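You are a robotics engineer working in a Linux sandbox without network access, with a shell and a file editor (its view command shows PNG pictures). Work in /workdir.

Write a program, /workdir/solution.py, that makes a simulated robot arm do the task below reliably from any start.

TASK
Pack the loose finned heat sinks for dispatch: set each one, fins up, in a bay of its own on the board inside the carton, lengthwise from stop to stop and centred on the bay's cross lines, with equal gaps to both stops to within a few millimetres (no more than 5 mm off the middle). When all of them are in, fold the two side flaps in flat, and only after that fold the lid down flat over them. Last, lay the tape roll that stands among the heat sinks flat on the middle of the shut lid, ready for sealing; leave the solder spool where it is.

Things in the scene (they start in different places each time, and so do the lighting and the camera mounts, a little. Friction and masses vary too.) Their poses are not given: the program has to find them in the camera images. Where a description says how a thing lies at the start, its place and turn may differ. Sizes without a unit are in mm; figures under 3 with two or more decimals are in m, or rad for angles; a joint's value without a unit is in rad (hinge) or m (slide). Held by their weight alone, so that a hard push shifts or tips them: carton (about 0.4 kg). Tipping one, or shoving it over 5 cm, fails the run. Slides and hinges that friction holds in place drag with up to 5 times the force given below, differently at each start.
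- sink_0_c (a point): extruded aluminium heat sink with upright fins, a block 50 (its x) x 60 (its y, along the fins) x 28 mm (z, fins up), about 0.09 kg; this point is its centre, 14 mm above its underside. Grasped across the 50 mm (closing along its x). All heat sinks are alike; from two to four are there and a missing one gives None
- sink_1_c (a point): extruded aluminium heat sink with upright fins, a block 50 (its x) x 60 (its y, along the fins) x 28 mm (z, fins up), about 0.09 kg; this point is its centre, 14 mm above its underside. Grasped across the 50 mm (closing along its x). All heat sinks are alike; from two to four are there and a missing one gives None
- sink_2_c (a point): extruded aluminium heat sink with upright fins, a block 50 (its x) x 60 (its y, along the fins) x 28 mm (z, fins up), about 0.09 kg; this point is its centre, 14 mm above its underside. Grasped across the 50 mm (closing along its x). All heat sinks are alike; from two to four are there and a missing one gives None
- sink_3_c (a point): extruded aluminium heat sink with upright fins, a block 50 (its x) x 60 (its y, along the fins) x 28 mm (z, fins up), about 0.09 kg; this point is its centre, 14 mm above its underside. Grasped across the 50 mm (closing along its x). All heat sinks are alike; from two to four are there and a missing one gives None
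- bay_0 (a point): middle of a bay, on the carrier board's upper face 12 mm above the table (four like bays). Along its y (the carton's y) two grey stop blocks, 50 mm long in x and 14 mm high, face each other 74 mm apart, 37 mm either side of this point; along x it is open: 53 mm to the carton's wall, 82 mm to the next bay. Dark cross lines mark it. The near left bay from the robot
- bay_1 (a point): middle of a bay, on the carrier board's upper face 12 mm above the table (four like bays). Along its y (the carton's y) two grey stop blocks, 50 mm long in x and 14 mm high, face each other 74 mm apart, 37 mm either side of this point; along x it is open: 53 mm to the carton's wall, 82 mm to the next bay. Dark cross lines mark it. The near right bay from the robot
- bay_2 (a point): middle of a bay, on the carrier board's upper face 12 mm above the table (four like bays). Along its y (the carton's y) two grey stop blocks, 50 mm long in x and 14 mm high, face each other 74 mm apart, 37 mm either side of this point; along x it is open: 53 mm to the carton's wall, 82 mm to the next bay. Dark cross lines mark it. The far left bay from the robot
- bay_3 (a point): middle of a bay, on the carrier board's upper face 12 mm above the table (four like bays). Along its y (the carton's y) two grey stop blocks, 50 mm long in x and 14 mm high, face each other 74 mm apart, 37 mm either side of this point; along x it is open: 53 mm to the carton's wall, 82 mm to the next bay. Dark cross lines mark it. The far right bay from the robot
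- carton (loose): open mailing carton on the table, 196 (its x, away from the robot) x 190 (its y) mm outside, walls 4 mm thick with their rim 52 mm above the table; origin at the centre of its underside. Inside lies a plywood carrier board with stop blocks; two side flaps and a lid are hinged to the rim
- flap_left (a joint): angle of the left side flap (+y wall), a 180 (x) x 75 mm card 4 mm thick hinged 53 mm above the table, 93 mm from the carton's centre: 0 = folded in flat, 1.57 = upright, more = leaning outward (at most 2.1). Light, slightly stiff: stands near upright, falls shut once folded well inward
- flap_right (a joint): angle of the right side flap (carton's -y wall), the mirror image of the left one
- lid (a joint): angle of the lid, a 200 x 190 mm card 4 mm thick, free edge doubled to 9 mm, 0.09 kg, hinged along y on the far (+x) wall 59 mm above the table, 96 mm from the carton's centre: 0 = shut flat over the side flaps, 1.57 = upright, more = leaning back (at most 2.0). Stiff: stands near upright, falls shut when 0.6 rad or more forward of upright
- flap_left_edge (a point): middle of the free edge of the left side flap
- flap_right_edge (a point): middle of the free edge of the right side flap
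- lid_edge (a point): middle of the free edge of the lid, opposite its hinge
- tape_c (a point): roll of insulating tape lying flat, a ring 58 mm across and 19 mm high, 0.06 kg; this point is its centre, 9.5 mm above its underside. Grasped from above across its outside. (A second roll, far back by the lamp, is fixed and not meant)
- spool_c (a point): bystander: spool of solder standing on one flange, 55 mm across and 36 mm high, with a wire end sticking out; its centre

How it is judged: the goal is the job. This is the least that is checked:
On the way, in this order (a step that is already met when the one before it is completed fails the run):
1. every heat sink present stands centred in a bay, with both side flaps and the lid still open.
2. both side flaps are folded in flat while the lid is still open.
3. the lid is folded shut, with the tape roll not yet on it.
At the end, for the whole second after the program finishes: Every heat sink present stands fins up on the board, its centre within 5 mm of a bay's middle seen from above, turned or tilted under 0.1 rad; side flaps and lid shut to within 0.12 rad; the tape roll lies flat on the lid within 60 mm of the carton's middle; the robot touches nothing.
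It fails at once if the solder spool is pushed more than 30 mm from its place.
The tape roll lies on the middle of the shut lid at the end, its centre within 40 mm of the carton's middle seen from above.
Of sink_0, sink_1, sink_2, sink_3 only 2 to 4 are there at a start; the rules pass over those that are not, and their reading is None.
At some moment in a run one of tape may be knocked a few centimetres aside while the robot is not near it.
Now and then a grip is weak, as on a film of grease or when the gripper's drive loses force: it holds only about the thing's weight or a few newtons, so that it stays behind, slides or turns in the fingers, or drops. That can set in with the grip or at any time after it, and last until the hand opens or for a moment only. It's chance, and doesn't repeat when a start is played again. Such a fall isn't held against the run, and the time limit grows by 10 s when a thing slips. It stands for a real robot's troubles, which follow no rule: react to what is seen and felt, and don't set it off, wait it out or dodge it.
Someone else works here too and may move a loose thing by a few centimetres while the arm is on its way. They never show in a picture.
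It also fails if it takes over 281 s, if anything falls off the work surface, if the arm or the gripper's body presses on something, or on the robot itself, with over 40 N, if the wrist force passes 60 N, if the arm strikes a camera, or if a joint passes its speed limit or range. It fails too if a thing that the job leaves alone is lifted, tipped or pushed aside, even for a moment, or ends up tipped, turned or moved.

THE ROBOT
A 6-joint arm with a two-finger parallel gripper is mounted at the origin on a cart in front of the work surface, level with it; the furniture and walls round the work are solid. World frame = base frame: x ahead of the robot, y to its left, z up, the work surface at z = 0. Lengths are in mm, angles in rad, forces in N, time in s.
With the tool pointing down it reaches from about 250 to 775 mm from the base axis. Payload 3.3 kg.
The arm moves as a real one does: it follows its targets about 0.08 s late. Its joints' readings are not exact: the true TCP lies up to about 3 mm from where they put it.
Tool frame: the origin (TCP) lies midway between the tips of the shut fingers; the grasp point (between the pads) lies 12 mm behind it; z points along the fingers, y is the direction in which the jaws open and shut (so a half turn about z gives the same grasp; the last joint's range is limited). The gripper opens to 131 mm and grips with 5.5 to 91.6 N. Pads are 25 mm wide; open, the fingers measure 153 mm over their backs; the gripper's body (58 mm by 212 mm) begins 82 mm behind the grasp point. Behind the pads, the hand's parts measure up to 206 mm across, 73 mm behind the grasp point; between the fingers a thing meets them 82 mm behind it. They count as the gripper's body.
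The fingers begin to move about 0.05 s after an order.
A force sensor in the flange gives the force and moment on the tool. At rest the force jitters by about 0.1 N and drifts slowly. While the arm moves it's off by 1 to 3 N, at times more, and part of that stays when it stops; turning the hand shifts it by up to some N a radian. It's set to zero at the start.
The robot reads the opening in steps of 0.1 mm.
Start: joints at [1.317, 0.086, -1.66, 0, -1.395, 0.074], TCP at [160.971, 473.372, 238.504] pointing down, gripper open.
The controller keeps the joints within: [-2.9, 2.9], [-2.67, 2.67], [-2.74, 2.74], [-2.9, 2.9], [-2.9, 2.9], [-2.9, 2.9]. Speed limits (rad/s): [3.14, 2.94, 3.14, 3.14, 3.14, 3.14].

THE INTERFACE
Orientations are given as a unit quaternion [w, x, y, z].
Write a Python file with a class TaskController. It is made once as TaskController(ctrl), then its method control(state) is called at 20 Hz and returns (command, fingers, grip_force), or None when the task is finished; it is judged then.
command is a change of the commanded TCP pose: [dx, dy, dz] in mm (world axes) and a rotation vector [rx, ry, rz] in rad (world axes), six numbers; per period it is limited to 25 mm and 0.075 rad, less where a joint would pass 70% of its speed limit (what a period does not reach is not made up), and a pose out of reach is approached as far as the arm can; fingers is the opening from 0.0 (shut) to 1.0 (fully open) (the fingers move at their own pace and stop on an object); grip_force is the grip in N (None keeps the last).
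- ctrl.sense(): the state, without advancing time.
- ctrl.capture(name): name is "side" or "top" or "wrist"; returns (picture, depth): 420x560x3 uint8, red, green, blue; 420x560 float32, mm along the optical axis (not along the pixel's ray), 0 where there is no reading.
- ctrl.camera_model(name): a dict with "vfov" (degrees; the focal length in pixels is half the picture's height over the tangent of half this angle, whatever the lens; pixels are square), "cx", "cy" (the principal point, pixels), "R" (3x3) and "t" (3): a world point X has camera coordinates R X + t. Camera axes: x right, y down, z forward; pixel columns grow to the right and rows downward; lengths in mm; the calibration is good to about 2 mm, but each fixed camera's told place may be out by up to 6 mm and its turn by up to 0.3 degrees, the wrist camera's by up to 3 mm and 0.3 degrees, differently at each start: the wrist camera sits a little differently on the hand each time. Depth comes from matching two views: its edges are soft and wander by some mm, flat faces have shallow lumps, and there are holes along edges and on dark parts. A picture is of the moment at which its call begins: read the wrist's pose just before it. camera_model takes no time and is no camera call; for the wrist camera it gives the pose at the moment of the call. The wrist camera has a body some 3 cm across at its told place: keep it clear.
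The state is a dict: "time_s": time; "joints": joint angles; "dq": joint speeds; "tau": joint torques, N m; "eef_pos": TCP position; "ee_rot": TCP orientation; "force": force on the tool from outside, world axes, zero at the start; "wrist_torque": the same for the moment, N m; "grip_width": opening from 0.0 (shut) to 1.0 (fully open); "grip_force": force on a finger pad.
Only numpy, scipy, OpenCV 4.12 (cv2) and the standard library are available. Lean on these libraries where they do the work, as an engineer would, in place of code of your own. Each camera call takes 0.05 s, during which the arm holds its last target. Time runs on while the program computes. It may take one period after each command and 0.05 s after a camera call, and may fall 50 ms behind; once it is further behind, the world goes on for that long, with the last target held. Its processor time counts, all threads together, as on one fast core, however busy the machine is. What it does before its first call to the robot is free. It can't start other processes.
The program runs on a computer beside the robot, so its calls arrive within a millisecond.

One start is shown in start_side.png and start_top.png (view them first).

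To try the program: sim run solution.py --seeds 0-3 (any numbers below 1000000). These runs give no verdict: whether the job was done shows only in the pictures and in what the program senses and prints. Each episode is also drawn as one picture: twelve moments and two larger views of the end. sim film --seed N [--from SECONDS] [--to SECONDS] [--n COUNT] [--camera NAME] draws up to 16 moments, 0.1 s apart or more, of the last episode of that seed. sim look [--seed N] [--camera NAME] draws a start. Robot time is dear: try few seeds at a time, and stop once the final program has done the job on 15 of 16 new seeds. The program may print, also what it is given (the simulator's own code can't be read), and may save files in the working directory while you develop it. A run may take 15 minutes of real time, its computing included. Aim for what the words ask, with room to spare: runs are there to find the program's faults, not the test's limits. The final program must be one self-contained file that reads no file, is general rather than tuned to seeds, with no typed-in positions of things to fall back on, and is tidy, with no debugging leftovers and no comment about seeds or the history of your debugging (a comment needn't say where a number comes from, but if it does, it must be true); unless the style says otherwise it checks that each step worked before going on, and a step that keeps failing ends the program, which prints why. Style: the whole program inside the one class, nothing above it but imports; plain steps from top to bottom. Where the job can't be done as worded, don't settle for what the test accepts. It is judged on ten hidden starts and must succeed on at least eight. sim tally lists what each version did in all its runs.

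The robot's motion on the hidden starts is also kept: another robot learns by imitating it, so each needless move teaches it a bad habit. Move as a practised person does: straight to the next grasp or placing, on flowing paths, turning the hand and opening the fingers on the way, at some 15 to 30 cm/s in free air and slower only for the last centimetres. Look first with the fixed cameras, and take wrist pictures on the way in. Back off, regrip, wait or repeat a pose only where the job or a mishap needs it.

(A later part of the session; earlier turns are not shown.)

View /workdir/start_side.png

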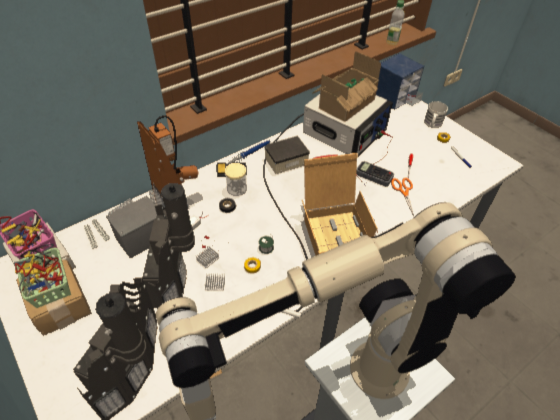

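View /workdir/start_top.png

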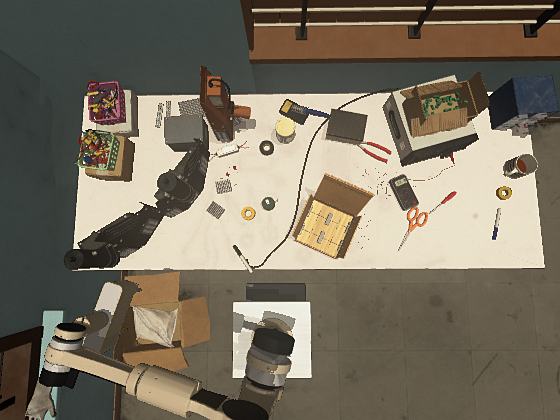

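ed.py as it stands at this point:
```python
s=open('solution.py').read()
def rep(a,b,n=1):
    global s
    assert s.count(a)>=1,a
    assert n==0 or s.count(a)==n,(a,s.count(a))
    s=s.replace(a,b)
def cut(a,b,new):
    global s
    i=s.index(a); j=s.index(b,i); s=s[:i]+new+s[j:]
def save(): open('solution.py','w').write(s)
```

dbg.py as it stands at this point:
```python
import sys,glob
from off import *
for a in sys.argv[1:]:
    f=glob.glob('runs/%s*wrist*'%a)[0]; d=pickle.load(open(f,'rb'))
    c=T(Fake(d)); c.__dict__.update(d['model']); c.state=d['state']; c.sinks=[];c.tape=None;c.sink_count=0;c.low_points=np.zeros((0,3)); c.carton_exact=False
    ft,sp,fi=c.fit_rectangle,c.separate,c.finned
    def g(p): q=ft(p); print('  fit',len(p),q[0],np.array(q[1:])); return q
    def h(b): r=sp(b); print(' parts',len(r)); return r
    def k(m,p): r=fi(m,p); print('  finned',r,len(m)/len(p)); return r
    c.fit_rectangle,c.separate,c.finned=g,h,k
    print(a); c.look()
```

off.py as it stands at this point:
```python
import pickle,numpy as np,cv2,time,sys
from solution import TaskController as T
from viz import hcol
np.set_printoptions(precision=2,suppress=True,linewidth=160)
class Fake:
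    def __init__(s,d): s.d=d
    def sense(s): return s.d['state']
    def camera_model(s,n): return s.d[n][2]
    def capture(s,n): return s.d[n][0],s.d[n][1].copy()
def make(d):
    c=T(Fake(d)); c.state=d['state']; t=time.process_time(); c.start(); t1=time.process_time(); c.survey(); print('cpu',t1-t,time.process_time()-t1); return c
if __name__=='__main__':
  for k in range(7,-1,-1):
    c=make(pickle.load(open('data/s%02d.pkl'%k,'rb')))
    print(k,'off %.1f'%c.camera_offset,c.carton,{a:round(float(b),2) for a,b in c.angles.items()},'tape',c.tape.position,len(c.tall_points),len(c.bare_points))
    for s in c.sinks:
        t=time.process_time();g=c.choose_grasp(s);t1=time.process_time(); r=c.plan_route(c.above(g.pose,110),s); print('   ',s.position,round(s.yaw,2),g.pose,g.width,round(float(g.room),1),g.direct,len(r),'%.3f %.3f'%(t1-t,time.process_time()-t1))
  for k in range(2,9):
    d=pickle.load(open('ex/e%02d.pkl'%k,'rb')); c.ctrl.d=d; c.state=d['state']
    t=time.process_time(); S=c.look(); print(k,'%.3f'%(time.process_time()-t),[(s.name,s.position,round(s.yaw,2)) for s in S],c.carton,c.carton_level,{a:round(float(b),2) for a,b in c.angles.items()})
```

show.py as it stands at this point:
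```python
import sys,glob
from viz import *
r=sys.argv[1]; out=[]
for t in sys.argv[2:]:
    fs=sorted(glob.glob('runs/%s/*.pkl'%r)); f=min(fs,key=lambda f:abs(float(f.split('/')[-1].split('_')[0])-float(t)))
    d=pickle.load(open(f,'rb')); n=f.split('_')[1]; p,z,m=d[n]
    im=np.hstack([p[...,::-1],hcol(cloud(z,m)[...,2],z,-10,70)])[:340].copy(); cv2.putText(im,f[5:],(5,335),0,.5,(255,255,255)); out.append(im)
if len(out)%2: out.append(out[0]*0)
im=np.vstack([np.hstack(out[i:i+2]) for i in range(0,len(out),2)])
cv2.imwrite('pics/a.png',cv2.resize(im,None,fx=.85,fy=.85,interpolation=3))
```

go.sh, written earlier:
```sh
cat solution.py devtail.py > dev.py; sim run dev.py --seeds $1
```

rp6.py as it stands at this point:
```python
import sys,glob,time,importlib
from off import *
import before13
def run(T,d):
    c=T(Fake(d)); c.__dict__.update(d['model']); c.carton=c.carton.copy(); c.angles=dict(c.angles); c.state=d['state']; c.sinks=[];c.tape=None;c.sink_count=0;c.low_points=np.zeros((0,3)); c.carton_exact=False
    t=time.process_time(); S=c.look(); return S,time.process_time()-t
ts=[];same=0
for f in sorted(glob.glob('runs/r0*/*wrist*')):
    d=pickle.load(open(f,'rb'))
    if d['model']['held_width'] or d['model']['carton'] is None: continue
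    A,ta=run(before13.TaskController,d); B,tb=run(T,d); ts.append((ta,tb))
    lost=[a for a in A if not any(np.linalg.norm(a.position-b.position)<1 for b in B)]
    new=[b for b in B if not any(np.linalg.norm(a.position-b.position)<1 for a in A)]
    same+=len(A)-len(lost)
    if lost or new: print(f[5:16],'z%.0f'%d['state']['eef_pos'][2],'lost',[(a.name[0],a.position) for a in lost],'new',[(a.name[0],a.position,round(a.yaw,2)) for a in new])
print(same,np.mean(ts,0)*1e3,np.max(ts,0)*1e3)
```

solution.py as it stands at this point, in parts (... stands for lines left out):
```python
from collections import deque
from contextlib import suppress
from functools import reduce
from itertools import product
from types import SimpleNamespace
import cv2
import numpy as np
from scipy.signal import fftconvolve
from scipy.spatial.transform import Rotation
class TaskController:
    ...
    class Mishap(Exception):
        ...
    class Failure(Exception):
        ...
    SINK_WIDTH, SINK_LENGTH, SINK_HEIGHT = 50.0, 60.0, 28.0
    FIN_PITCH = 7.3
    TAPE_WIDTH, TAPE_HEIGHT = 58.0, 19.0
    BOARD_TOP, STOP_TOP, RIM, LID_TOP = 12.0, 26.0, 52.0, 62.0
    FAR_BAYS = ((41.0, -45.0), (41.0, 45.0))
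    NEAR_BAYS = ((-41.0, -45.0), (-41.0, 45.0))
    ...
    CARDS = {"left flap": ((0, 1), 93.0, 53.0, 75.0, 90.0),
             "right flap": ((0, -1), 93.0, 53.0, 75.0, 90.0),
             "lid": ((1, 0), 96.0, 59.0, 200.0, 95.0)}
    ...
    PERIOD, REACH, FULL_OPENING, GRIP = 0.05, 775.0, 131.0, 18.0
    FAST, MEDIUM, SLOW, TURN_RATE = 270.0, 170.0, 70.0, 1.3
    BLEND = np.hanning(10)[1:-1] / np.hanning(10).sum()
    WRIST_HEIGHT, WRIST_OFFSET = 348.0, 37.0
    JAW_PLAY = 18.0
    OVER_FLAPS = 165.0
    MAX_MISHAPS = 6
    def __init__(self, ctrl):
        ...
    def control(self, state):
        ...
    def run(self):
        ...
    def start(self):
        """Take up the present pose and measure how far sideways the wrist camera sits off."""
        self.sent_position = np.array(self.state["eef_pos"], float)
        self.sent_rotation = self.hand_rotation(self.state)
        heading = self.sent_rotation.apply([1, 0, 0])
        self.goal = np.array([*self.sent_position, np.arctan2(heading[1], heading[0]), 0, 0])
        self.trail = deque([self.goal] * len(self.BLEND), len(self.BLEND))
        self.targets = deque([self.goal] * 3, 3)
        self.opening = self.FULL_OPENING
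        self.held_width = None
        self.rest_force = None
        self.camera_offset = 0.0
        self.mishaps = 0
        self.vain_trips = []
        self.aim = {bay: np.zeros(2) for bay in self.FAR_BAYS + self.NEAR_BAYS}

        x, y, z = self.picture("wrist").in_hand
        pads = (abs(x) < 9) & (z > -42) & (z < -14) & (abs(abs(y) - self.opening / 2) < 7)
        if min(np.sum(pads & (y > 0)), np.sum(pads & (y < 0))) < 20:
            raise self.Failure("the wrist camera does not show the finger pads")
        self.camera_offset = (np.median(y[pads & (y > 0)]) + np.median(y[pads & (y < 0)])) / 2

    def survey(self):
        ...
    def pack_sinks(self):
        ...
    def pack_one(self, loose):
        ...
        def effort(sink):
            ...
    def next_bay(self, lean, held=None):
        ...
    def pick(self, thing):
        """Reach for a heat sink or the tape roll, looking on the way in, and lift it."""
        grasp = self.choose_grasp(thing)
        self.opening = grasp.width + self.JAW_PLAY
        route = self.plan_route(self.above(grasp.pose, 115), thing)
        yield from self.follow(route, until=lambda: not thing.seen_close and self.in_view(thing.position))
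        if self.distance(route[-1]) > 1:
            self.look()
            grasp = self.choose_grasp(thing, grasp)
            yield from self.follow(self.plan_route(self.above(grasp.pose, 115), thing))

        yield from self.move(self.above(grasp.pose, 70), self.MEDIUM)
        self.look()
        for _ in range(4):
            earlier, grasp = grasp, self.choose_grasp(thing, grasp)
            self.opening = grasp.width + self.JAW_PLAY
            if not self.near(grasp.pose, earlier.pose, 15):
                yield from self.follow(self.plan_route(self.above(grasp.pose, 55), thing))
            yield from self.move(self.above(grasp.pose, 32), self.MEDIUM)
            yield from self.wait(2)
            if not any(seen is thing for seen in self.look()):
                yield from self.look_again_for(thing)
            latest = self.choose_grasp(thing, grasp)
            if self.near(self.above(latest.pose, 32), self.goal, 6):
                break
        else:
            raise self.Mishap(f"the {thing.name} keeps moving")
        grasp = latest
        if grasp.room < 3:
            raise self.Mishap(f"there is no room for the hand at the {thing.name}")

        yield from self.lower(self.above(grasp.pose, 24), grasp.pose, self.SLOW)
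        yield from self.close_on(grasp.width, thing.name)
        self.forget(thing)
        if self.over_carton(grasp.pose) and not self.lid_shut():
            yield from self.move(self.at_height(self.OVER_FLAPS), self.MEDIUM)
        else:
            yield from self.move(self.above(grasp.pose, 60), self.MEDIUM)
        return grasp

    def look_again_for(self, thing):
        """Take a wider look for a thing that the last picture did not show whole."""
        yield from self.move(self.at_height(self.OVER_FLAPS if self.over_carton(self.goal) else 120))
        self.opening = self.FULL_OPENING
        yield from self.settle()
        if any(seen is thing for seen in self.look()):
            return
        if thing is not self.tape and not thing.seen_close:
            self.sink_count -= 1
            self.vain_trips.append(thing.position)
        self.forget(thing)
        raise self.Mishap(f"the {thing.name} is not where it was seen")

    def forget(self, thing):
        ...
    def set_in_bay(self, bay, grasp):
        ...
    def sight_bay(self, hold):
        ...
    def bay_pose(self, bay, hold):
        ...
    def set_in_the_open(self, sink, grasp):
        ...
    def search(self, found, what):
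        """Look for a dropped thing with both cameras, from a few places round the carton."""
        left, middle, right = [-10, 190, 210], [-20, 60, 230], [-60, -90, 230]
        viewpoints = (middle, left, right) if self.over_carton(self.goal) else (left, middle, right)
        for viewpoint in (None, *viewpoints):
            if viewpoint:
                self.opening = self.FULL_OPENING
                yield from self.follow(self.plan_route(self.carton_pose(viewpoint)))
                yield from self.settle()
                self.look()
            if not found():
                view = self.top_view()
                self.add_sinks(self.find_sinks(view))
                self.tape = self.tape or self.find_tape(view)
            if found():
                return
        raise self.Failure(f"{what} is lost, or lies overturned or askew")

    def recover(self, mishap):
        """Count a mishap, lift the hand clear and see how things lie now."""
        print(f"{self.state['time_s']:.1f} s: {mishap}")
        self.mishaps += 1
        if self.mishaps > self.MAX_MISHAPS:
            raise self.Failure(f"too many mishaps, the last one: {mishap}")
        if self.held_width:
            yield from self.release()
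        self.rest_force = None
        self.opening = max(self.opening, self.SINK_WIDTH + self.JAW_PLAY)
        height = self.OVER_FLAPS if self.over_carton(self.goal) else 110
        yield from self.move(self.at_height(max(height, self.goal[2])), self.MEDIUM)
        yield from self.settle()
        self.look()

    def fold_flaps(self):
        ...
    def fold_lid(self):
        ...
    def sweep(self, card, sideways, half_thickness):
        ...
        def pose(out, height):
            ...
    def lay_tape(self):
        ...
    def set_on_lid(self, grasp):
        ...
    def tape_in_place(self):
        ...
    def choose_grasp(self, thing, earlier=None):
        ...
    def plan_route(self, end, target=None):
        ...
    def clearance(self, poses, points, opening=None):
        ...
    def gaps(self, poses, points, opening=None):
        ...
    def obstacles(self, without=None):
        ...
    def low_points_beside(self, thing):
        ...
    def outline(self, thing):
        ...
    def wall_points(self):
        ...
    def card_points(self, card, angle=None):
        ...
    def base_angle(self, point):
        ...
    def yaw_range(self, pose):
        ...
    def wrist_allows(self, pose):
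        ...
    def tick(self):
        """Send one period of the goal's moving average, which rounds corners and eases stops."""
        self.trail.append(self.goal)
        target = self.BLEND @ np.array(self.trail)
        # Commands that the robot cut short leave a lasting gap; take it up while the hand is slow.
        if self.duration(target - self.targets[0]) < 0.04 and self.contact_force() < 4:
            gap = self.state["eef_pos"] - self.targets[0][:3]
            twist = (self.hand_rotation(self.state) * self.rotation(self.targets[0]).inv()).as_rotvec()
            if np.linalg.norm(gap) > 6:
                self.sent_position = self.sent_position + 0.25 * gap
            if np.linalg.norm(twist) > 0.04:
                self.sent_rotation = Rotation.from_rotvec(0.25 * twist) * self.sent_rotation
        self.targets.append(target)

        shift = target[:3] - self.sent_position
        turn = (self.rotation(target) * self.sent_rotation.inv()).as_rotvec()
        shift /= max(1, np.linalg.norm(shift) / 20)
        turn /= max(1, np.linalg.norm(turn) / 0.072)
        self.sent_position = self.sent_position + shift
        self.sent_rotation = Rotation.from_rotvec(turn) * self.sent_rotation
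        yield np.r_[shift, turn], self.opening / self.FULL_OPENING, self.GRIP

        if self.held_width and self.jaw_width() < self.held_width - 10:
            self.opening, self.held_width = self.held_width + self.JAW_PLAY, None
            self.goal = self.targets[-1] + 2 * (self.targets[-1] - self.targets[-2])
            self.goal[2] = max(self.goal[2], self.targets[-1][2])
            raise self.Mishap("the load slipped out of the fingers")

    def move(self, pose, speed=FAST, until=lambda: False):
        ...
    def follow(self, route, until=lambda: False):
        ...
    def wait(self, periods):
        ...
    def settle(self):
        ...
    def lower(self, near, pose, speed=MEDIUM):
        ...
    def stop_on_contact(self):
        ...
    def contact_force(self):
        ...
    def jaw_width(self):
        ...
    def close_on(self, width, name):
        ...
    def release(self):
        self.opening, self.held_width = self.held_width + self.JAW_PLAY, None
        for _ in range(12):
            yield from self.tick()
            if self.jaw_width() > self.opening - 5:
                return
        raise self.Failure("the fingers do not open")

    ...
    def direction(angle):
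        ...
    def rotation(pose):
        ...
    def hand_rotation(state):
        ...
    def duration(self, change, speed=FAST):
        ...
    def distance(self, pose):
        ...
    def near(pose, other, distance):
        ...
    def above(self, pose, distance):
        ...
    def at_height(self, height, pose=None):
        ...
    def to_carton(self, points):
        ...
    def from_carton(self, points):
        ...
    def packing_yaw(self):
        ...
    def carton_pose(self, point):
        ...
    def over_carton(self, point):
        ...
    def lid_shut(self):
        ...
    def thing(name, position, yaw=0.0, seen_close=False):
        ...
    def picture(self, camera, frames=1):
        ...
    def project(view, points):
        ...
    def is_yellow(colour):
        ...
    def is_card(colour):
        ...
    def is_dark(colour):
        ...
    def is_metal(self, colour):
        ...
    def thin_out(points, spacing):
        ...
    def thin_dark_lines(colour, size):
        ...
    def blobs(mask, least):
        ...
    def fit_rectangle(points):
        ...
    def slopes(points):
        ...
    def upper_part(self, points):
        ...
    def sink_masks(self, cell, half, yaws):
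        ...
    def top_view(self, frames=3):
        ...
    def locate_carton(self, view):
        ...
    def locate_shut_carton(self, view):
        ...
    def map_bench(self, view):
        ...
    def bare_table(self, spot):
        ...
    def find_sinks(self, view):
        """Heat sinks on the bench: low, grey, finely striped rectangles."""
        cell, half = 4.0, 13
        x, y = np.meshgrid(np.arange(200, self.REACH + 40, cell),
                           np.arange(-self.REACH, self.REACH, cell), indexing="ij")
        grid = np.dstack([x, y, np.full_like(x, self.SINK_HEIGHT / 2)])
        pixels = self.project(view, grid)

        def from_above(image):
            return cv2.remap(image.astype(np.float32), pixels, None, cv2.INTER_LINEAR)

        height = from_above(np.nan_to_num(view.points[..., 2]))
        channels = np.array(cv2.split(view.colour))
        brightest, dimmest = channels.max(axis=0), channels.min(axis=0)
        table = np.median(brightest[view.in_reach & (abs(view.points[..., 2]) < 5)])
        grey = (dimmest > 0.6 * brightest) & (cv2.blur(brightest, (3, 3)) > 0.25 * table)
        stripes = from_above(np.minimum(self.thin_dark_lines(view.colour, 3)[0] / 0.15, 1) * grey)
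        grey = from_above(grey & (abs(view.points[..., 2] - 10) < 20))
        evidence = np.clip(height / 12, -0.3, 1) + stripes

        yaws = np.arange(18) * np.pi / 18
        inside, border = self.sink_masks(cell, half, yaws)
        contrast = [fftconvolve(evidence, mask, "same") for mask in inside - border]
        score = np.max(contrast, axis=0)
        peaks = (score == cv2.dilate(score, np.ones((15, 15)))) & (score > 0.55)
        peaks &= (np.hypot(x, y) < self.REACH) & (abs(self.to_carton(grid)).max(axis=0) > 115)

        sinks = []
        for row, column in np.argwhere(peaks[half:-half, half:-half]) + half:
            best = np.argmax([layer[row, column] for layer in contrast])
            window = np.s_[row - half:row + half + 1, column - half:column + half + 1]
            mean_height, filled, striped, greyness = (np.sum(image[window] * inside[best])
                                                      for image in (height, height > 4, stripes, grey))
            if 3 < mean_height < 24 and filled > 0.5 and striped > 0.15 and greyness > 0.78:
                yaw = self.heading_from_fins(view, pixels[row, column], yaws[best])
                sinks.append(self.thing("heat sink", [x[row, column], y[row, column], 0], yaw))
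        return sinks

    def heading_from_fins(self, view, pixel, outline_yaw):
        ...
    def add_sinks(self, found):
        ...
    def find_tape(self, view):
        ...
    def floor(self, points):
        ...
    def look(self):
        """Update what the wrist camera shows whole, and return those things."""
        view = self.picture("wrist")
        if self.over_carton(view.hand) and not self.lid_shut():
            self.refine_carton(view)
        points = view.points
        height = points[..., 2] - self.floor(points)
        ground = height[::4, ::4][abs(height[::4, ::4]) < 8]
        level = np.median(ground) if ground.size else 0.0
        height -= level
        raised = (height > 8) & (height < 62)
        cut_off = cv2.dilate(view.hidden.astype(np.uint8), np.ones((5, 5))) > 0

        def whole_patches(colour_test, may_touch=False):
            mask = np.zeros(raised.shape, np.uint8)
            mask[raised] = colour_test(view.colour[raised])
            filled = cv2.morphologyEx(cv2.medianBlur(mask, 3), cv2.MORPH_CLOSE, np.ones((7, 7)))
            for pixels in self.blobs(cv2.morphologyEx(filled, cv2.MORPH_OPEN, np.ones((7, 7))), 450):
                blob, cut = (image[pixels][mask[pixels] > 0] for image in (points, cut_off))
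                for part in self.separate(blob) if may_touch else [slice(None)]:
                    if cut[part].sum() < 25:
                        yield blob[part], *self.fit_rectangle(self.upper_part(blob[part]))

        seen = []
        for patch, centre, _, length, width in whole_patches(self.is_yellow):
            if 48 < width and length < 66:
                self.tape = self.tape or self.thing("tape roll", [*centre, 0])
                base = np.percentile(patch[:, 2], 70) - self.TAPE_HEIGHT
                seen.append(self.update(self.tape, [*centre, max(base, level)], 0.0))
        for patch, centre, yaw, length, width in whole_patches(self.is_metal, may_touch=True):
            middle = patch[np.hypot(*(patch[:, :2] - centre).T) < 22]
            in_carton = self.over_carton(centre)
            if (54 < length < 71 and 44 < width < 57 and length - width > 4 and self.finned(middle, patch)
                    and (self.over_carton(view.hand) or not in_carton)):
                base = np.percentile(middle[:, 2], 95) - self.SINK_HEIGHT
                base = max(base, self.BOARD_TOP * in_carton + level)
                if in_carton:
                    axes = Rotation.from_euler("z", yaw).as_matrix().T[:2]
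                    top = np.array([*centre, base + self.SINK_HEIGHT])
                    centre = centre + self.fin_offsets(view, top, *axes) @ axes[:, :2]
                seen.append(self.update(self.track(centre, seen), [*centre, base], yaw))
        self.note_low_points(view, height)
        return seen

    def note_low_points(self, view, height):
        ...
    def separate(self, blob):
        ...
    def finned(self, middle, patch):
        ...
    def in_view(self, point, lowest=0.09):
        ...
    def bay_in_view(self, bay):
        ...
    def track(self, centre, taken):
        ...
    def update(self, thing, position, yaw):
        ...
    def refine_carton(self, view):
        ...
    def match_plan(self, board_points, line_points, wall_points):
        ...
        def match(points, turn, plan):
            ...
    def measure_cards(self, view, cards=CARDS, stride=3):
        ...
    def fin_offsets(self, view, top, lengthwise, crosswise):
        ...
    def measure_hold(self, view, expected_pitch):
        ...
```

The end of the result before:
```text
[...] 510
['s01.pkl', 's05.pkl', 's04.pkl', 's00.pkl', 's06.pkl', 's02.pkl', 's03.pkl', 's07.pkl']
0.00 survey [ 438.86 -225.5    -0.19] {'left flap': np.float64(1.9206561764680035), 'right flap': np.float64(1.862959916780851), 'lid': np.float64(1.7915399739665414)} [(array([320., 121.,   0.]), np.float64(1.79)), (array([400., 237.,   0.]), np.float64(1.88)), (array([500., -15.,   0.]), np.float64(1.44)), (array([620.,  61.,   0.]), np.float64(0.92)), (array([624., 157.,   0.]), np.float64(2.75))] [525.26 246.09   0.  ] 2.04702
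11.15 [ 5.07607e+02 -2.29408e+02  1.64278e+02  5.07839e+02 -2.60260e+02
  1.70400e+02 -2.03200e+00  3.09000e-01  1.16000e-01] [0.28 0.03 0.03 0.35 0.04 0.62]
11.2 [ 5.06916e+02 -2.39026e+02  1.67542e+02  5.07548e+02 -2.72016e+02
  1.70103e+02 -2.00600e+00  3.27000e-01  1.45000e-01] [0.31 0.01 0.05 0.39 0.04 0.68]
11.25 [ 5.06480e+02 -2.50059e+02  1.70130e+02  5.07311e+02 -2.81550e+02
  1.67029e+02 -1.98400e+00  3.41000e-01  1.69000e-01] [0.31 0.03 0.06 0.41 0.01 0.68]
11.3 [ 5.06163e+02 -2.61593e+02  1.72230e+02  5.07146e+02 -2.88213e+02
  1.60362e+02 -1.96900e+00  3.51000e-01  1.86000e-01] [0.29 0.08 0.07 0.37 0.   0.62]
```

```bash
cd /workdir && cp solution.py before13.py && cat > p18.py <<'EOF'
from ed import *
rep('& (score > 0.55)','& (score > 0.5)')
rep('if 3 < mean_height < 24 and filled > 0.5 and striped > 0.15 and greyness > 0.78:',
    '''if (3 < mean_height < 24 and filled > 0.5 and greyness > 0.78 and striped > 0.15
                    and score[row, column] + striped > 1.03):''')
cut('''        if self.duration(target - self.targets[0]) < 0.04''','''        self.targets.append(target)''','''        motion = self.duration(target - self.targets[0])
        if motion < 0.04 and self.contact_force() < 4:
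            gap = self.state["eef_pos"] - self.targets[0][:3]
            twist = (self.hand_rotation(self.state) * self.rotation(self.targets[0]).inv()).as_rotvec()
            if np.linalg.norm(gap) > 1 + 160 * motion:
                self.sent_position = self.sent_position + 0.25 * gap
            if np.linalg.norm(twist) > 0.01 + motion:
                self.sent_rotation = Rotation.from_rotvec(0.25 * twist) * self.sent_rotation
''')
rep('''            yield from self.settle()
        except self.Mishap:
''','''            yield from self.settle()
            for _ in range(8):
                if np.linalg.norm(self.state["eef_pos"] - pose[:3]) > 1.3:
                    yield from self.wait(1)
        except self.Mishap:
''')
rep('''        cut_off = cv2.dilate(view.hidden.astype(np.uint8), np.ones((5, 5))) > 0
''','''        cut_off = cv2.dilate(view.hidden.astype(np.uint8), np.ones((5, 5))) > 0
        cut_off |= cv2.dilate((points[..., 2] > 95).astype(np.uint8), np.ones((9, 9))) > 0
''')
rep('''            latest = self.choose_grasp(thing, grasp)
''','''            if thing.bay:
                raise self.Mishap("the heat sink, seen from closer, needs no moving")
            latest = self.choose_grasp(thing, grasp)
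''')
save()
EOF
python3 p18.py; sed -i "s/\[(a.name\[0\],a.position) for a in lost\]/[(a.name[0],a.position,C.to_carton(a.position)) for a in lost]/; s/    t=time.process_time(); S=c.look(); return/    global C; C=c; t=time.process_time(); S=c.look(); return/" rp6.py; python3 rp6.py; python3 dbg.py r024/042.80
python3 - <<'EOF'
import numpy as np
for r in ('r013','r014','r023'):
    a=np.loadtxt('/workdir/runs/%s/traj.txt'%r); T=a[:,4:10]; P=a[:,1:4]
    # row i: state at i, target sent at i; targets[0] before append = row i-3
    i=np.arange(3,len(a)); d=T[i]-T[i-3]; m=np.maximum(np.linalg.norm(d[:,:3],axis=1)/270,np.linalg.norm(d[:,3:],axis=1)/1.3); g=np.linalg.norm(P[i]-T[i-3,:3],axis=1)
    s=m<.04; print(r,s.sum(),(g[s]>1+160*m[s]).sum(),[(a[k,0],round(g[k-3],1),round(m[k-3],3)) for k in i[s&(g>1+160*m)]][:12])
EOF
```

```text
r009/033.35 z96 lost [('h', array([ 378.64, -249.37,   12.04]), array([-40.47, -45.04]))] new []
r024/013.55 z155 lost [('h', array([ 505.23, -294.35,   12.95]), array([ 37.39, -39.29]))] new []
r024/014.30 z166 lost [('h', array([ 504.74, -294.15,   12.93]), array([ 36.8 , -39.48]))] new []
r024/042.80 z96 lost [('h', array([ 508.39, -296.78,   13.59]), array([ 40.36, -39.6 ]))] new []
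r024/043.10 z155 lost [('h', array([ 504.77, -302.75,   13.37]), array([ 39.82, -46.64]))] new []
773 [55.28 54.42] [237.12 158.09]
r024/042.80
  fit 3457 [ 507.45 -299.09] [ 1.19 54.19 47.7 ]
 parts 1
  fit 3528 [ 433.08 -264.95] [ 1.19 54.03 47.26]
 parts 1
  fit 3528 [ 433.08 -264.95] [ 1.19 54.03 47.26]
  finned True 0.5384920634920635
  fit 328 [ 538.14 -245.78] [ 2.8  27.55  2.65]
 parts 1
r013 238 3 [(np.float64(34.467), np.float64(2.8), np.float64(0.007)), (np.float64(51.267), np.float64(2.1), np.float64(0.005)), (np.float64(51.317), np.float64(1.6), np.float64(0.001))]
r014 201 3 [(np.float64(22.033), np.float64(5.0), np.float64(0.022)), (np.float64(44.033), np.float64(1.8), np.float64(0.005)), (np.float64(44.083), np.float64(1.4), np.float64(0.001))]
r023 363 7 [(np.float64(9.15), np.float64(4.8), np.float64(0.021)), (np.float64(9.3), np.float64(1.1), np.float64(0.0)), (np.float64(12.85), np.float64(2.7), np.float64(0.008)), (np.float64(28.908), np.float64(1.0), np.float64(0.0)), (np.float64(28.958), np.float64(1.0), np.float64(0.0)), (np.float64(36.408), np.float64(5.1), np.float64(0.022)), (np.float64(64.258), np.float64(1.4), np.float64(0.001))]
```

```bash
cd /workdir && cat > p19.py <<'EOF'
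from ed import *
rep('''        cut_off |= cv2.dilate((points[..., 2] > 95).astype(np.uint8), np.ones((9, 9))) > 0
''','')
rep('''            if np.linalg.norm(gap) > 1 + 160 * motion:''','''            at_rest = motion < 1e-4 and np.abs(self.state["dq"]).max() < 0.01
            if np.linalg.norm(gap) > (0.5 if at_rest else 6):''')
rep('> 0.01 + motion:','> (0.005 if at_rest else 0.04):')
rep('''            for _ in range(8):
                if np.linalg.norm(self.state["eef_pos"] - pose[:3]) > 1.3:''','''            for _ in range(12):
                if np.linalg.norm(self.state["eef_pos"] - pose[:3]) > 1.3:''')
save()
EOF
python3 p19.py; cat > rp8.py <<'EOF'
import glob
from off import *
L=[]
for f in sorted(glob.glob('runs/r0[0-9][0-9]/*wrist*')):
    d=pickle.load(open(f,'rb'))
    if d['model']['held_width'] or d['model']['carton'] is None: continue
    c=T(Fake(d)); c.__dict__.update(d['model']); c.state=d['state']; c.sinks=[];c.tape=None;c.sink_count=0;c.low_points=np.zeros((0,3)); c.carton_exact=False
    R=[];fr=c.fit_rectangle
    def g(p): q=fr(p); R.append(q); return q
    c.fit_rectangle=g
    for s in c.look():
        if s.name[0]=='h':
            q=min(R,key=lambda q:np.linalg.norm(q[0]-s.position[:2])); L.append((q[2],q[3],c.over_carton(s.position),f[5:16],c.to_carton(s.position)))
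L.sort(key=lambda l:l[0])
for l in L[:22]: print('%.1f %.1f'%l[:2],*l[2:])
print(len(L),np.percentile([l[0] for l in L if l[2]],[5,50,95]))
EOF
python3 rp8.py; python3 - <<'EOF'
import numpy as np,glob,re
for f in sorted(glob.glob('/workdir/runs/r01[1-7]/log.txt'))+['/workdir/runs/r023/log.txt']:
    print([round(float(np.linalg.norm([float(x) for x in re.findall(r'\[(.*?)\]',l)[1].split()])),1) for l in open(f) if 'release' in l])
EOF
```

```text
54.0 47.3 True r024/042.80 [-39.64 -35.  ]
54.2 47.7 True r024/042.80 [ 40.36 -39.6 ]
57.7 47.1 True r024/008.90 [11.93 37.7 ]
58.4 47.5 False r024/037.80 [ 20.18 176.05]
58.7 47.6 False r024/037.40 [ 19.81 176.1 ]
58.7 45.8 True r022/008.98 [ 7.81 39.22]
58.8 46.6 True r020/017.04 [ 39.11 -43.05]
58.8 46.4 True r024/007.90 [11.   36.44]
58.8 46.4 True r024/008.55 [11.61 35.52]
59.1 48.6 True r018/031.73 [43.52 48.19]
59.1 47.2 False r000/020.88 [-63.74 491.56]
59.2 47.2 False r013/018.17 [-111.2   537.75]
59.2 47.2 True r020/016.24 [ 40.04 -42.8 ]
59.2 48.7 True r013/031.82 [ 45.82 -41.01]
59.3 47.8 False r006/002.56 [-234.64  476.82]
59.3 48.0 True r018/033.58 [42.97 48.26]
59.3 49.0 True r018/026.13 [43.14 48.27]
59.4 47.2 False r018/009.33 [  8.35 515.88]
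59.4 48.3 True r018/037.38 [43.7  48.42]
59.4 54.4 False r024/031.50 [ 16.7 175.9]
59.5 47.0 False r018/012.28 [  7.16 514.73]
59.5 48.2 False r000/012.72 [220.15 298.17]
613 [59.53 60.82 62.09]
[0.4, 0.7, 0.5, 0.5, 1.1]
[0.5, 0.5, 0.8, 0.5, 0.7]
[0.7, 0.4, 0.4, 0.8, 0.4, 0.9]
[0.4, 0.5, 0.5, 0.8, 0.8]
[]
[2.9, 1.2]
[0.3, 0.6, 0.5]
[0.4, 0.5, 0.4, 0.7, 0.4, 0.5, 0.6, 0.9]
```

```bash
cd /workdir && sed -i 's/if (54 < length < 71 and/if (56 < length < 71 and/' solution.py && awk 'length>115{print FILENAME": "FNR": "length}' solution.py; python3 - <<'EOF'
import re
s=open('/workdir/solution.py').read()
for n in set(re.findall(r'def (\w+)',s))|set(re.findall(r'\b[A-Z][A-Z_]{3,}\b',s)):
    if len(re.findall(r'\b'+n+r'\b',s))<2: print('unused',n)
EOF
grep -n "#" solution.py | grep -v -- "-----"; sh go.sh 15-18
```

```text
unused MORPH_OPEN
unused control
unused __init__
28:    # The things, with places in the carton's own frame.
35:    # Card: outward direction, hinge distance, hinge height, length, half width.
40:    # The robot and its way of moving.
380:        # Smooth it flat towards its free edge, stopping short of pressing on it.
443:                continue  # The raised finger would pass over the heat sink.
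490:        # Try the quickest path left; the points that block it rule out others at little cost.
513:        # Each part reaches upward without end, so the way down to the pose is covered too.
522:        # The wrist's housing and the forearm stick out to the left of the hand.
530:        # Only the top camera sees the tallest things, and less exactly.
601:        # Commands that the robot cut short leave a lasting gap; take it up while the hand is slow.
921:        # A flap seen edge on is taken to lean out as far as it can, until the wrist camera sees it.
1166:        # Least squares on the line pixels' distances from their lines.
1181:        # The camera's mounting errors cancel only in a picture taken with the hand turned as for
1182:        # packing; any other picture counts only until then, or to follow a carton that has moved.
1226:            # The lid is read along its middle, over the gap between the folded flaps.
1275:        # Soft depth edges leave the fins' tips about 1 mm low.
seed 15: ran (45.11 s, 0.16 s of it while the program computed)
  peaks (forces smoothed over 0.04 s; joint_speed as a share of its limit): {'wrist_N': 18.01, 'joint_speed': 0.45}; upsets: ['tape knocked at 31.6 s']
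  printed:
    runs/r026
    Done: heat sinks packed, carton shut, tape roll on the lid.
    n 3 err [array([-1.08,  1.18, -0.02]), array([0.6 , 1.58, 0.01]), array([-0.84, -0.19,  0.01])] tape [ 0.5  -0.89] [ 0.01 -0.01  0.01]
seed 16: ran (43.7 s, 0.05 s of it while the program computed)
  peaks (forces smoothed over 0.04 s; joint_speed as a share of its limit): {'wrist_N': 3.96, 'joint_speed': 0.36}; upsets: ['sink_0 was moved 20 mm at 2.0 s']
  printed:
    runs/r025
    4.3 s: the load slipped out of the fingers
    Done: heat sinks packed, carton shut, tape roll on the lid.
    n 3 err [array([ 0.03,  1.69, -0.  ]), array([0.52, 0.73, 0.01]), array([ 1.23, -0.3 , -0.01])] tape [0.14 1.27] [ 0.01 -0.01  0.01]
seed 17: ran (39.42 s, 0.32 s of it while the program computed)
  peaks (forces smoothed over 0.04 s; joint_speed as a share of its limit): {'wrist_N': 4.11, 'joint_speed': 0.36}; upsets: ['tape knocked at 21.6 s']
  printed:
    runs/r028
    Done: heat sinks packed, carton shut, tape roll on the lid.
    n 3 err [array([-0.45,  0.43,  0.  ]), array([-0.12,  0.7 ,  0.  ]), array([-0.19,  0.84,  0.01])] tape [-0.82  0.31] [ 0.01 -0.    0.05]
seed 18: ran (42.65 s)
  peaks (forces smoothed over 0.04 s; joint_speed as a share of its limit): {'wrist_N': 3.8, 'joint_speed': 0.45}; upsets: ['carton was moved 35 mm at 6.8 s', 'tape knocked at 24.5 s']
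  printed:
    runs/r027
    Done: heat sinks packed, carton shut, tape roll on the lid.
    n 3 err [array([-0.76,  0.02, -0.01]), array([ 0.2 ,  1.68, -0.02]), array([-0.52, -0.36,  0.  ])] tape [-0.39 -0.41] [-0.   -0.01  0.04]
seed 15 drawn, picture: /workdir/pics/film_38_15.png
seed 16 drawn, picture: /workdir/pics/film_38_16.png
seed 17 drawn, picture: /workdir/pics/film_38_17.png
seed 18 drawn, picture: /workdir/pics/film_38_18.png
4 run
```

View /workdir/pics/film_38_18.png

```bash
cd /workdir && python3 - <<'EOF'
import numpy as np,cv2
a=np.loadtxt('runs/r026/traj.txt'); F=np.linalg.norm(a[:,13:16],axis=1)
for i in np.flatnonzero(F>7): print(a[i,0],a[i,1:4],a[i,13:17])
print(cv2.imread('pics/film_38_15.png').shape)
EOF
awk '$1>24' runs/r026/log.txt | cut -c1-200 | head -30
```

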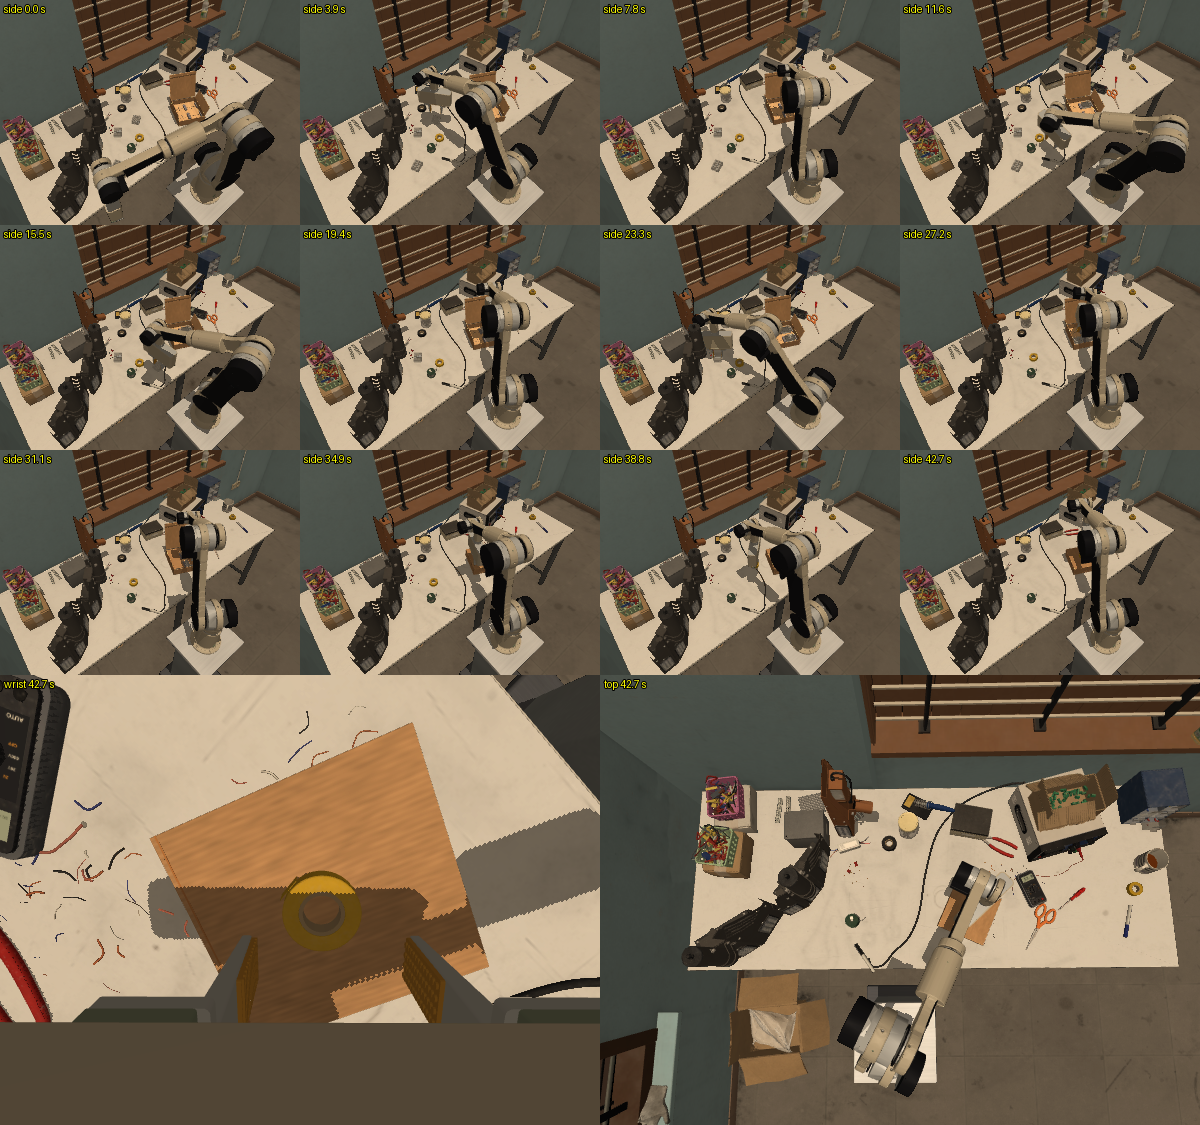

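```text
21.508 [499.427 155.112  14.548] [-1.308 -5.308 14.131 60.02 ]
21.558 [499.439 155.195  14.485] [ 0.633 -6.166 18.985 60.02 ]
21.608 [499.42  155.187  14.475] [ 0.355 -6.125 18.927 60.02 ]
(1125, 1200, 3)
24.01 look [501.01 154.91  77.26] [('t', array([599.61, 109.83,   2.35]), 0.0, None, ''), ('h', array([499.12, 151.12,   2.35]), 0.48, None, '')]
24.91 close [499.12 151.12  14.35   0.48   0.     0.  ]
25.16 closed 49.82753468516543
25.51 picked namespace(pose=array([499.12, 151.12,  14.35,   0.48,   0.  ,   0.  ]), height=12, width=50.0, direct=True, cost=np.float64(2.567189834495502), room=np.float64(29.127456665039062))
25.51 route [array([484.81,  -7.77, 175.  ,  -0.52,   0.  ,   0.  ]), array([ 463.36, -246.11,  175.  ,   -2.03,    0.  ,    0.  ])] 0.016
27.21 carton True [ 480.29 -304.58] -0.457 2.4
27.21 hold namespace(centre=array([ 1.35,  0.  , -1.58]), pitch=np.float64(-0.0), roll=0.0)
27.21 route [array([ 463.96, -244.89,  175.  ,   -2.03,    0.  ,    0.  ])] 0.016
27.91 cards [2.1  1.79 1.73]
27.91 carton True [ 478.93 -306.47] -0.445 2.7
27.91 hold namespace(centre=array([ 1.16,  0.  , -1.51]), pitch=np.float64(-0.0), roll=0.0)
28.86 release [ 461.81 -247.15   28.36   -2.02    0.      0.  ] [0.1  0.01 0.39] [-1.46 -2.19 -0.79]
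29.66 cards [2.1  1.79 1.73]
29.66 carton True [ 481.02 -305.63] -0.447 2.7
29.66 look [ 460.49 -246.33   97.58] [('h', array([ 498.07, -362.41,   14.71]), 1.14, (41.0, -45.0), array([ 39.92, -43.82])), ('h', array([ 425.81, -327.3 ,   14.71]), 1.12, (-41.0, -45.0), array([-4
34.11 cards [ 0.01 -0.01  1.73]
37.21 cards [ 0.01 -0.01  0.01]
37.21 route [array([534.92, 104.99, 121.  ,  -2.02,   0.  ,   0.  ])] 0.008
38.46 look [531.39  95.97 117.66] [('t', array([533.15,  98.98,   2.68]), 0.0, None, '')]
38.81 look [536.21 104.42  69.57] [('t', array([533.7 ,  97.97,   2.57]), 0.0, None, '')]
39.71 close [533.7   97.97   8.57  -2.02   0.     0.  ]
39.96 closed 54.860618996798294
40.31 picked namespace(pose=array([533.7 ,  97.97,   8.57,  -2.02,   0.  ,   0.  ]), height=6, width=58.0, direct=True, cost=np.float64(0.9217262268066406), room=np.float64(10.313095092773438))
40.31 route [array([ 481.02, -305.63,  116.71,   -2.02,    0.  ,    0.  ])] 0.008
42.71 release [ 481.02 -305.63   71.71   -2.02    0.      0.  ] [-0.22 -0.63  0.68] [-1.88 -2.01 -0.16]
43.76 look [ 481.41 -305.22  151.27] [('t', array([ 481.08, -306.65,   65.14]), 0.0, None, array([ 0.5 , -0.89]))]
```

```bash
cd /workdir && awk '$1>15&&$1<25' runs/r026/log.txt | grep -v cards| sed 's/array//g;s/np.float64//g' | cut -c1-260; awk '$1>21&&$1<22' runs/r026/traj.txt | cut -d' ' -f1-10,14-18; python3 show.py r026 17.5 18.5 23.5 24.0
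```

View /workdir/pics/a.png

```text
15.11 release [ 424.07 -325.99   28.     -2.03    0.      0.  ] [-0.55 -0.57  0.49] [-1.18 -2.52 -0.55]
15.91 carton True [ 480.29 -304.58] -0.457 2.4
15.91 look [ 422.46 -324.62   96.56] [('h', ([ 424.87, -325.71,   13.95]), 1.11, (-41.0, -45.0), ([-40.4 , -43.42]))]
15.91 route [([569.9 , 164.28, 117.01,  -1.88,   0.  ,   0.42])] 0.012
18.11 look [566.66 160.43 114.2 ] [('t', ([600.85, 109.63,   2.9 ]), 0.0, None, '')]
18.46 look [578.3  186.17  68.47] [('t', ([600.72, 109.14,   2.73]), 0.0, None, ''), ('h', ([585.7 , 204.84,   2.73]), 2.85, None, '')]
19.36 close [585.7  204.84  14.73  -1.86   0.     0.3 ]
19.61 closed 60.01953041622199
19.96 picked namespace(pose=([585.7 , 204.84,  14.73,  -1.86,   0.  ,   0.3 ]), height=12, width=60.0, direct=False, cost=(12.09062284153704), room=(14.83734130859375))
19.96 route [([507.75, 139.37,  70.82,  -1.06,   0.  ,   0.3 ])] 0.008
21.56 release [499.43 155.11  15.55  -1.06   0.     0.3 ] [ 0.01  0.08 -1.06] [ 0.63 -6.17 18.99]
22.16 route [([409.17,  90.28, 127.  ,  -0.43,   0.  ,   0.18]), ([499.09, 154.84, 127.  ,   0.51,   0.  ,   0.  ])] 0.028
23.66 look [495.69 151.8  125.51] [('t', ([599.83, 110.23,   2.41]), 0.0, None, ''), ('h', ([498.54, 151.51,   2.41]), 0.5, None, '')]
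24.01 look [501.01 154.91  77.26] [('t', ([599.61, 109.83,   2.35]), 0.0, None, ''), ('h', ([499.12, 151.12,   2.35]), 0.48, None, '')]
24.91 close [499.12 151.12  14.35   0.48   0.     0.  ]
21.008 507.748 145.263 49.934 502.236 149.228 34.302 -1.06 0.0 0.3 0.555 -1.762 -1.446 60.02 17.872
21.058 505.641 146.265 43.256 501.739 150.115 31.015 -1.06 0.0 0.3 0.528 -3.158 -1.974 60.02 17.872
21.108 503.92 147.713 37.822 501.258 150.975 27.83 -1.06 0.0 0.3 -0.043 -3.683 -3.205 60.02 17.872
21.158 502.831 149.138 33.514 500.777 151.834 24.646 -1.06 0.0 0.3 -1.395 -3.662 -1.443 60.02 17.873
21.208 502.266 150.378 29.977 500.308 152.671 21.544 -1.06 0.0 0.3 0.062 -3.273 -0.961 60.02 17.872
21.258 501.905 151.473 26.769 499.884 153.43 18.735 -1.06 0.0 0.3 -0.586 -2.834 -0.565 60.02 17.872
21.308 501.507 152.509 23.66 499.54 154.045 16.456 -1.06 0.0 0.3 -0.43 -2.914 -1.004 60.02 17.872
21.358 500.954 153.442 20.652 499.299 154.474 14.864 -1.06 0.0 0.3 -0.591 -2.547 -1.478 60.02 17.872
21.408 500.321 154.214 17.931 499.162 154.719 13.958 -1.06 0.0 0.3 0.217 -2.52 -1.582 60.02 17.872
21.458 499.742 154.779 15.79 499.105 154.82 13.583 -1.06 0.0 0.3 0.06 -2.318 -1.842 60.02 17.872
21.508 499.427 155.112 14.548 499.427 155.112 15.548 -1.06 0.0 0.3 -1.308 -5.308 14.131 60.02 17.889
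21.558 499.439 155.195 14.485 499.427 155.112 15.548 -1.06 0.0 0.3 0.633 -6.166 18.985 60.02 17.909
21.608 499.42 155.187 14.475 499.427 155.112 15.548 -1.06 0.0 0.3 0.355 -6.125 18.927 60.02 17.908
21.658 499.341 155.309 14.395 499.427 155.112 15.548 -1.06 0.0 0.3 1.804 -2.327 1.978 65.053 0.0
21.708 499.255 155.429 14.354 499.427 155.112 15.548 -1.06 0.0 0.3 0.567 -2.544 1.179 72.98 0.0
21.758 499.214 155.478 14.337 499.459 155.052 15.759 -1.06 0.0 0.3 0.051 -2.402 0.593 76.251 0.0
21.808 499.194 155.487 14.324 499.603 154.783 16.713 -1.06 0.0 0.3 -0.039 -2.398 0.349 77.384 0.0
21.858 499.21 155.49 14.331 499.95 154.131 19.019 -1.06 0.0 0.3 0.071 -2.332 -0.115 77.761 0.0
21.908 499.153 155.486 14.37 500.561 152.986 23.07 -1.06 0.0 0.3 0.166 -2.412 -0.626 77.887 0.0
21.958 498.302 155.497 15.274 501.435 151.348 28.868 -1.06 0.0 0.3 -0.76 -2.501 -2.009 78.013 0.0
```

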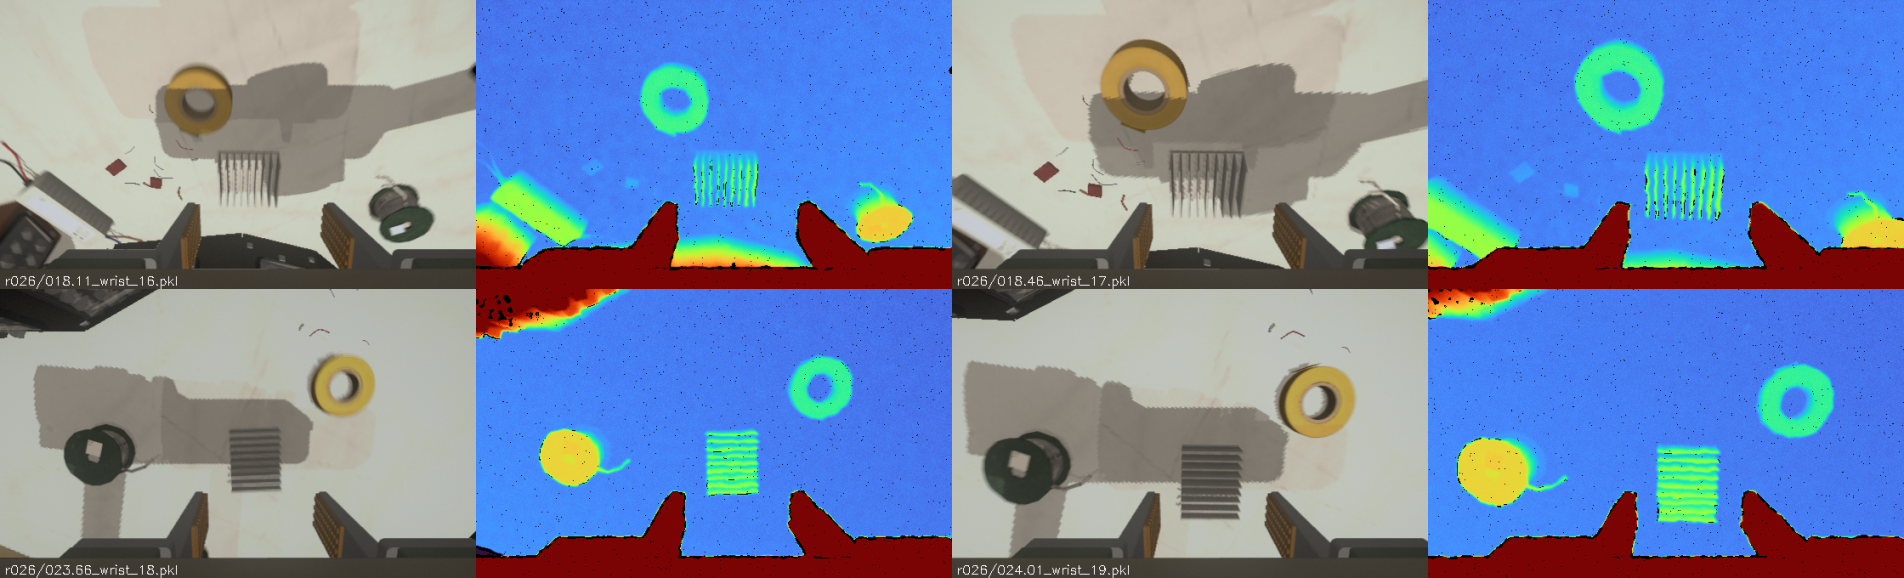

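```bash
cd /workdir && python3 dbg.py r026/018.11 r026/018.46
```

```text
r026/018.11
  fit 2291 [600.85 109.63] [ 1.51 50.93 49.92]
  fit 346 [607.96 117.04] [ 2.36 29.61 14.66]
 parts 1
  fit 346 [607.96 117.04] [ 2.36 29.61 14.66]
  fit 1649 [586.86 208.04] [ 2.85 60.05 56.56]
 parts 1
  fit 1649 [586.86 208.04] [ 2.85 60.05 56.56]
  fit 5340 [804.71 188.51] [ 1.86 88.22 69.18]
 parts 0
  fit 1702 [439.77 289.11] [ 2.18 46.48 43.55]
 parts 1
  fit 1702 [439.77 289.11] [ 2.18 46.48 43.55]
  fit 2617 [595.99 313.23] [  2.59 155.44  22.07]
 parts 0
r026/018.46
  fit 3910 [600.72 109.14] [ 0.01 51.13 51.05]
  fit 498 [607.64 115.12] [ 2.27 29.97 13.95]
 parts 1
  fit 498 [607.64 115.12] [ 2.27 29.97 13.95]
  fit 2271 [585.7  204.84] [ 2.85 59.67 52.72]
 parts 1
  fit 2271 [585.7  204.84] [ 2.85 59.67 52.72]
  finned True 0.406905055487053
  fit 3932 [799.3  182.53] [ 1.65 72.48 70.62]
 parts 1
  fit 1571 [443.24 273.51] [ 1.24 41.47 28.53]
 parts 1
  fit 938 [625.3  294.29] [ 2.76 90.33 10.62]
 parts 0
```

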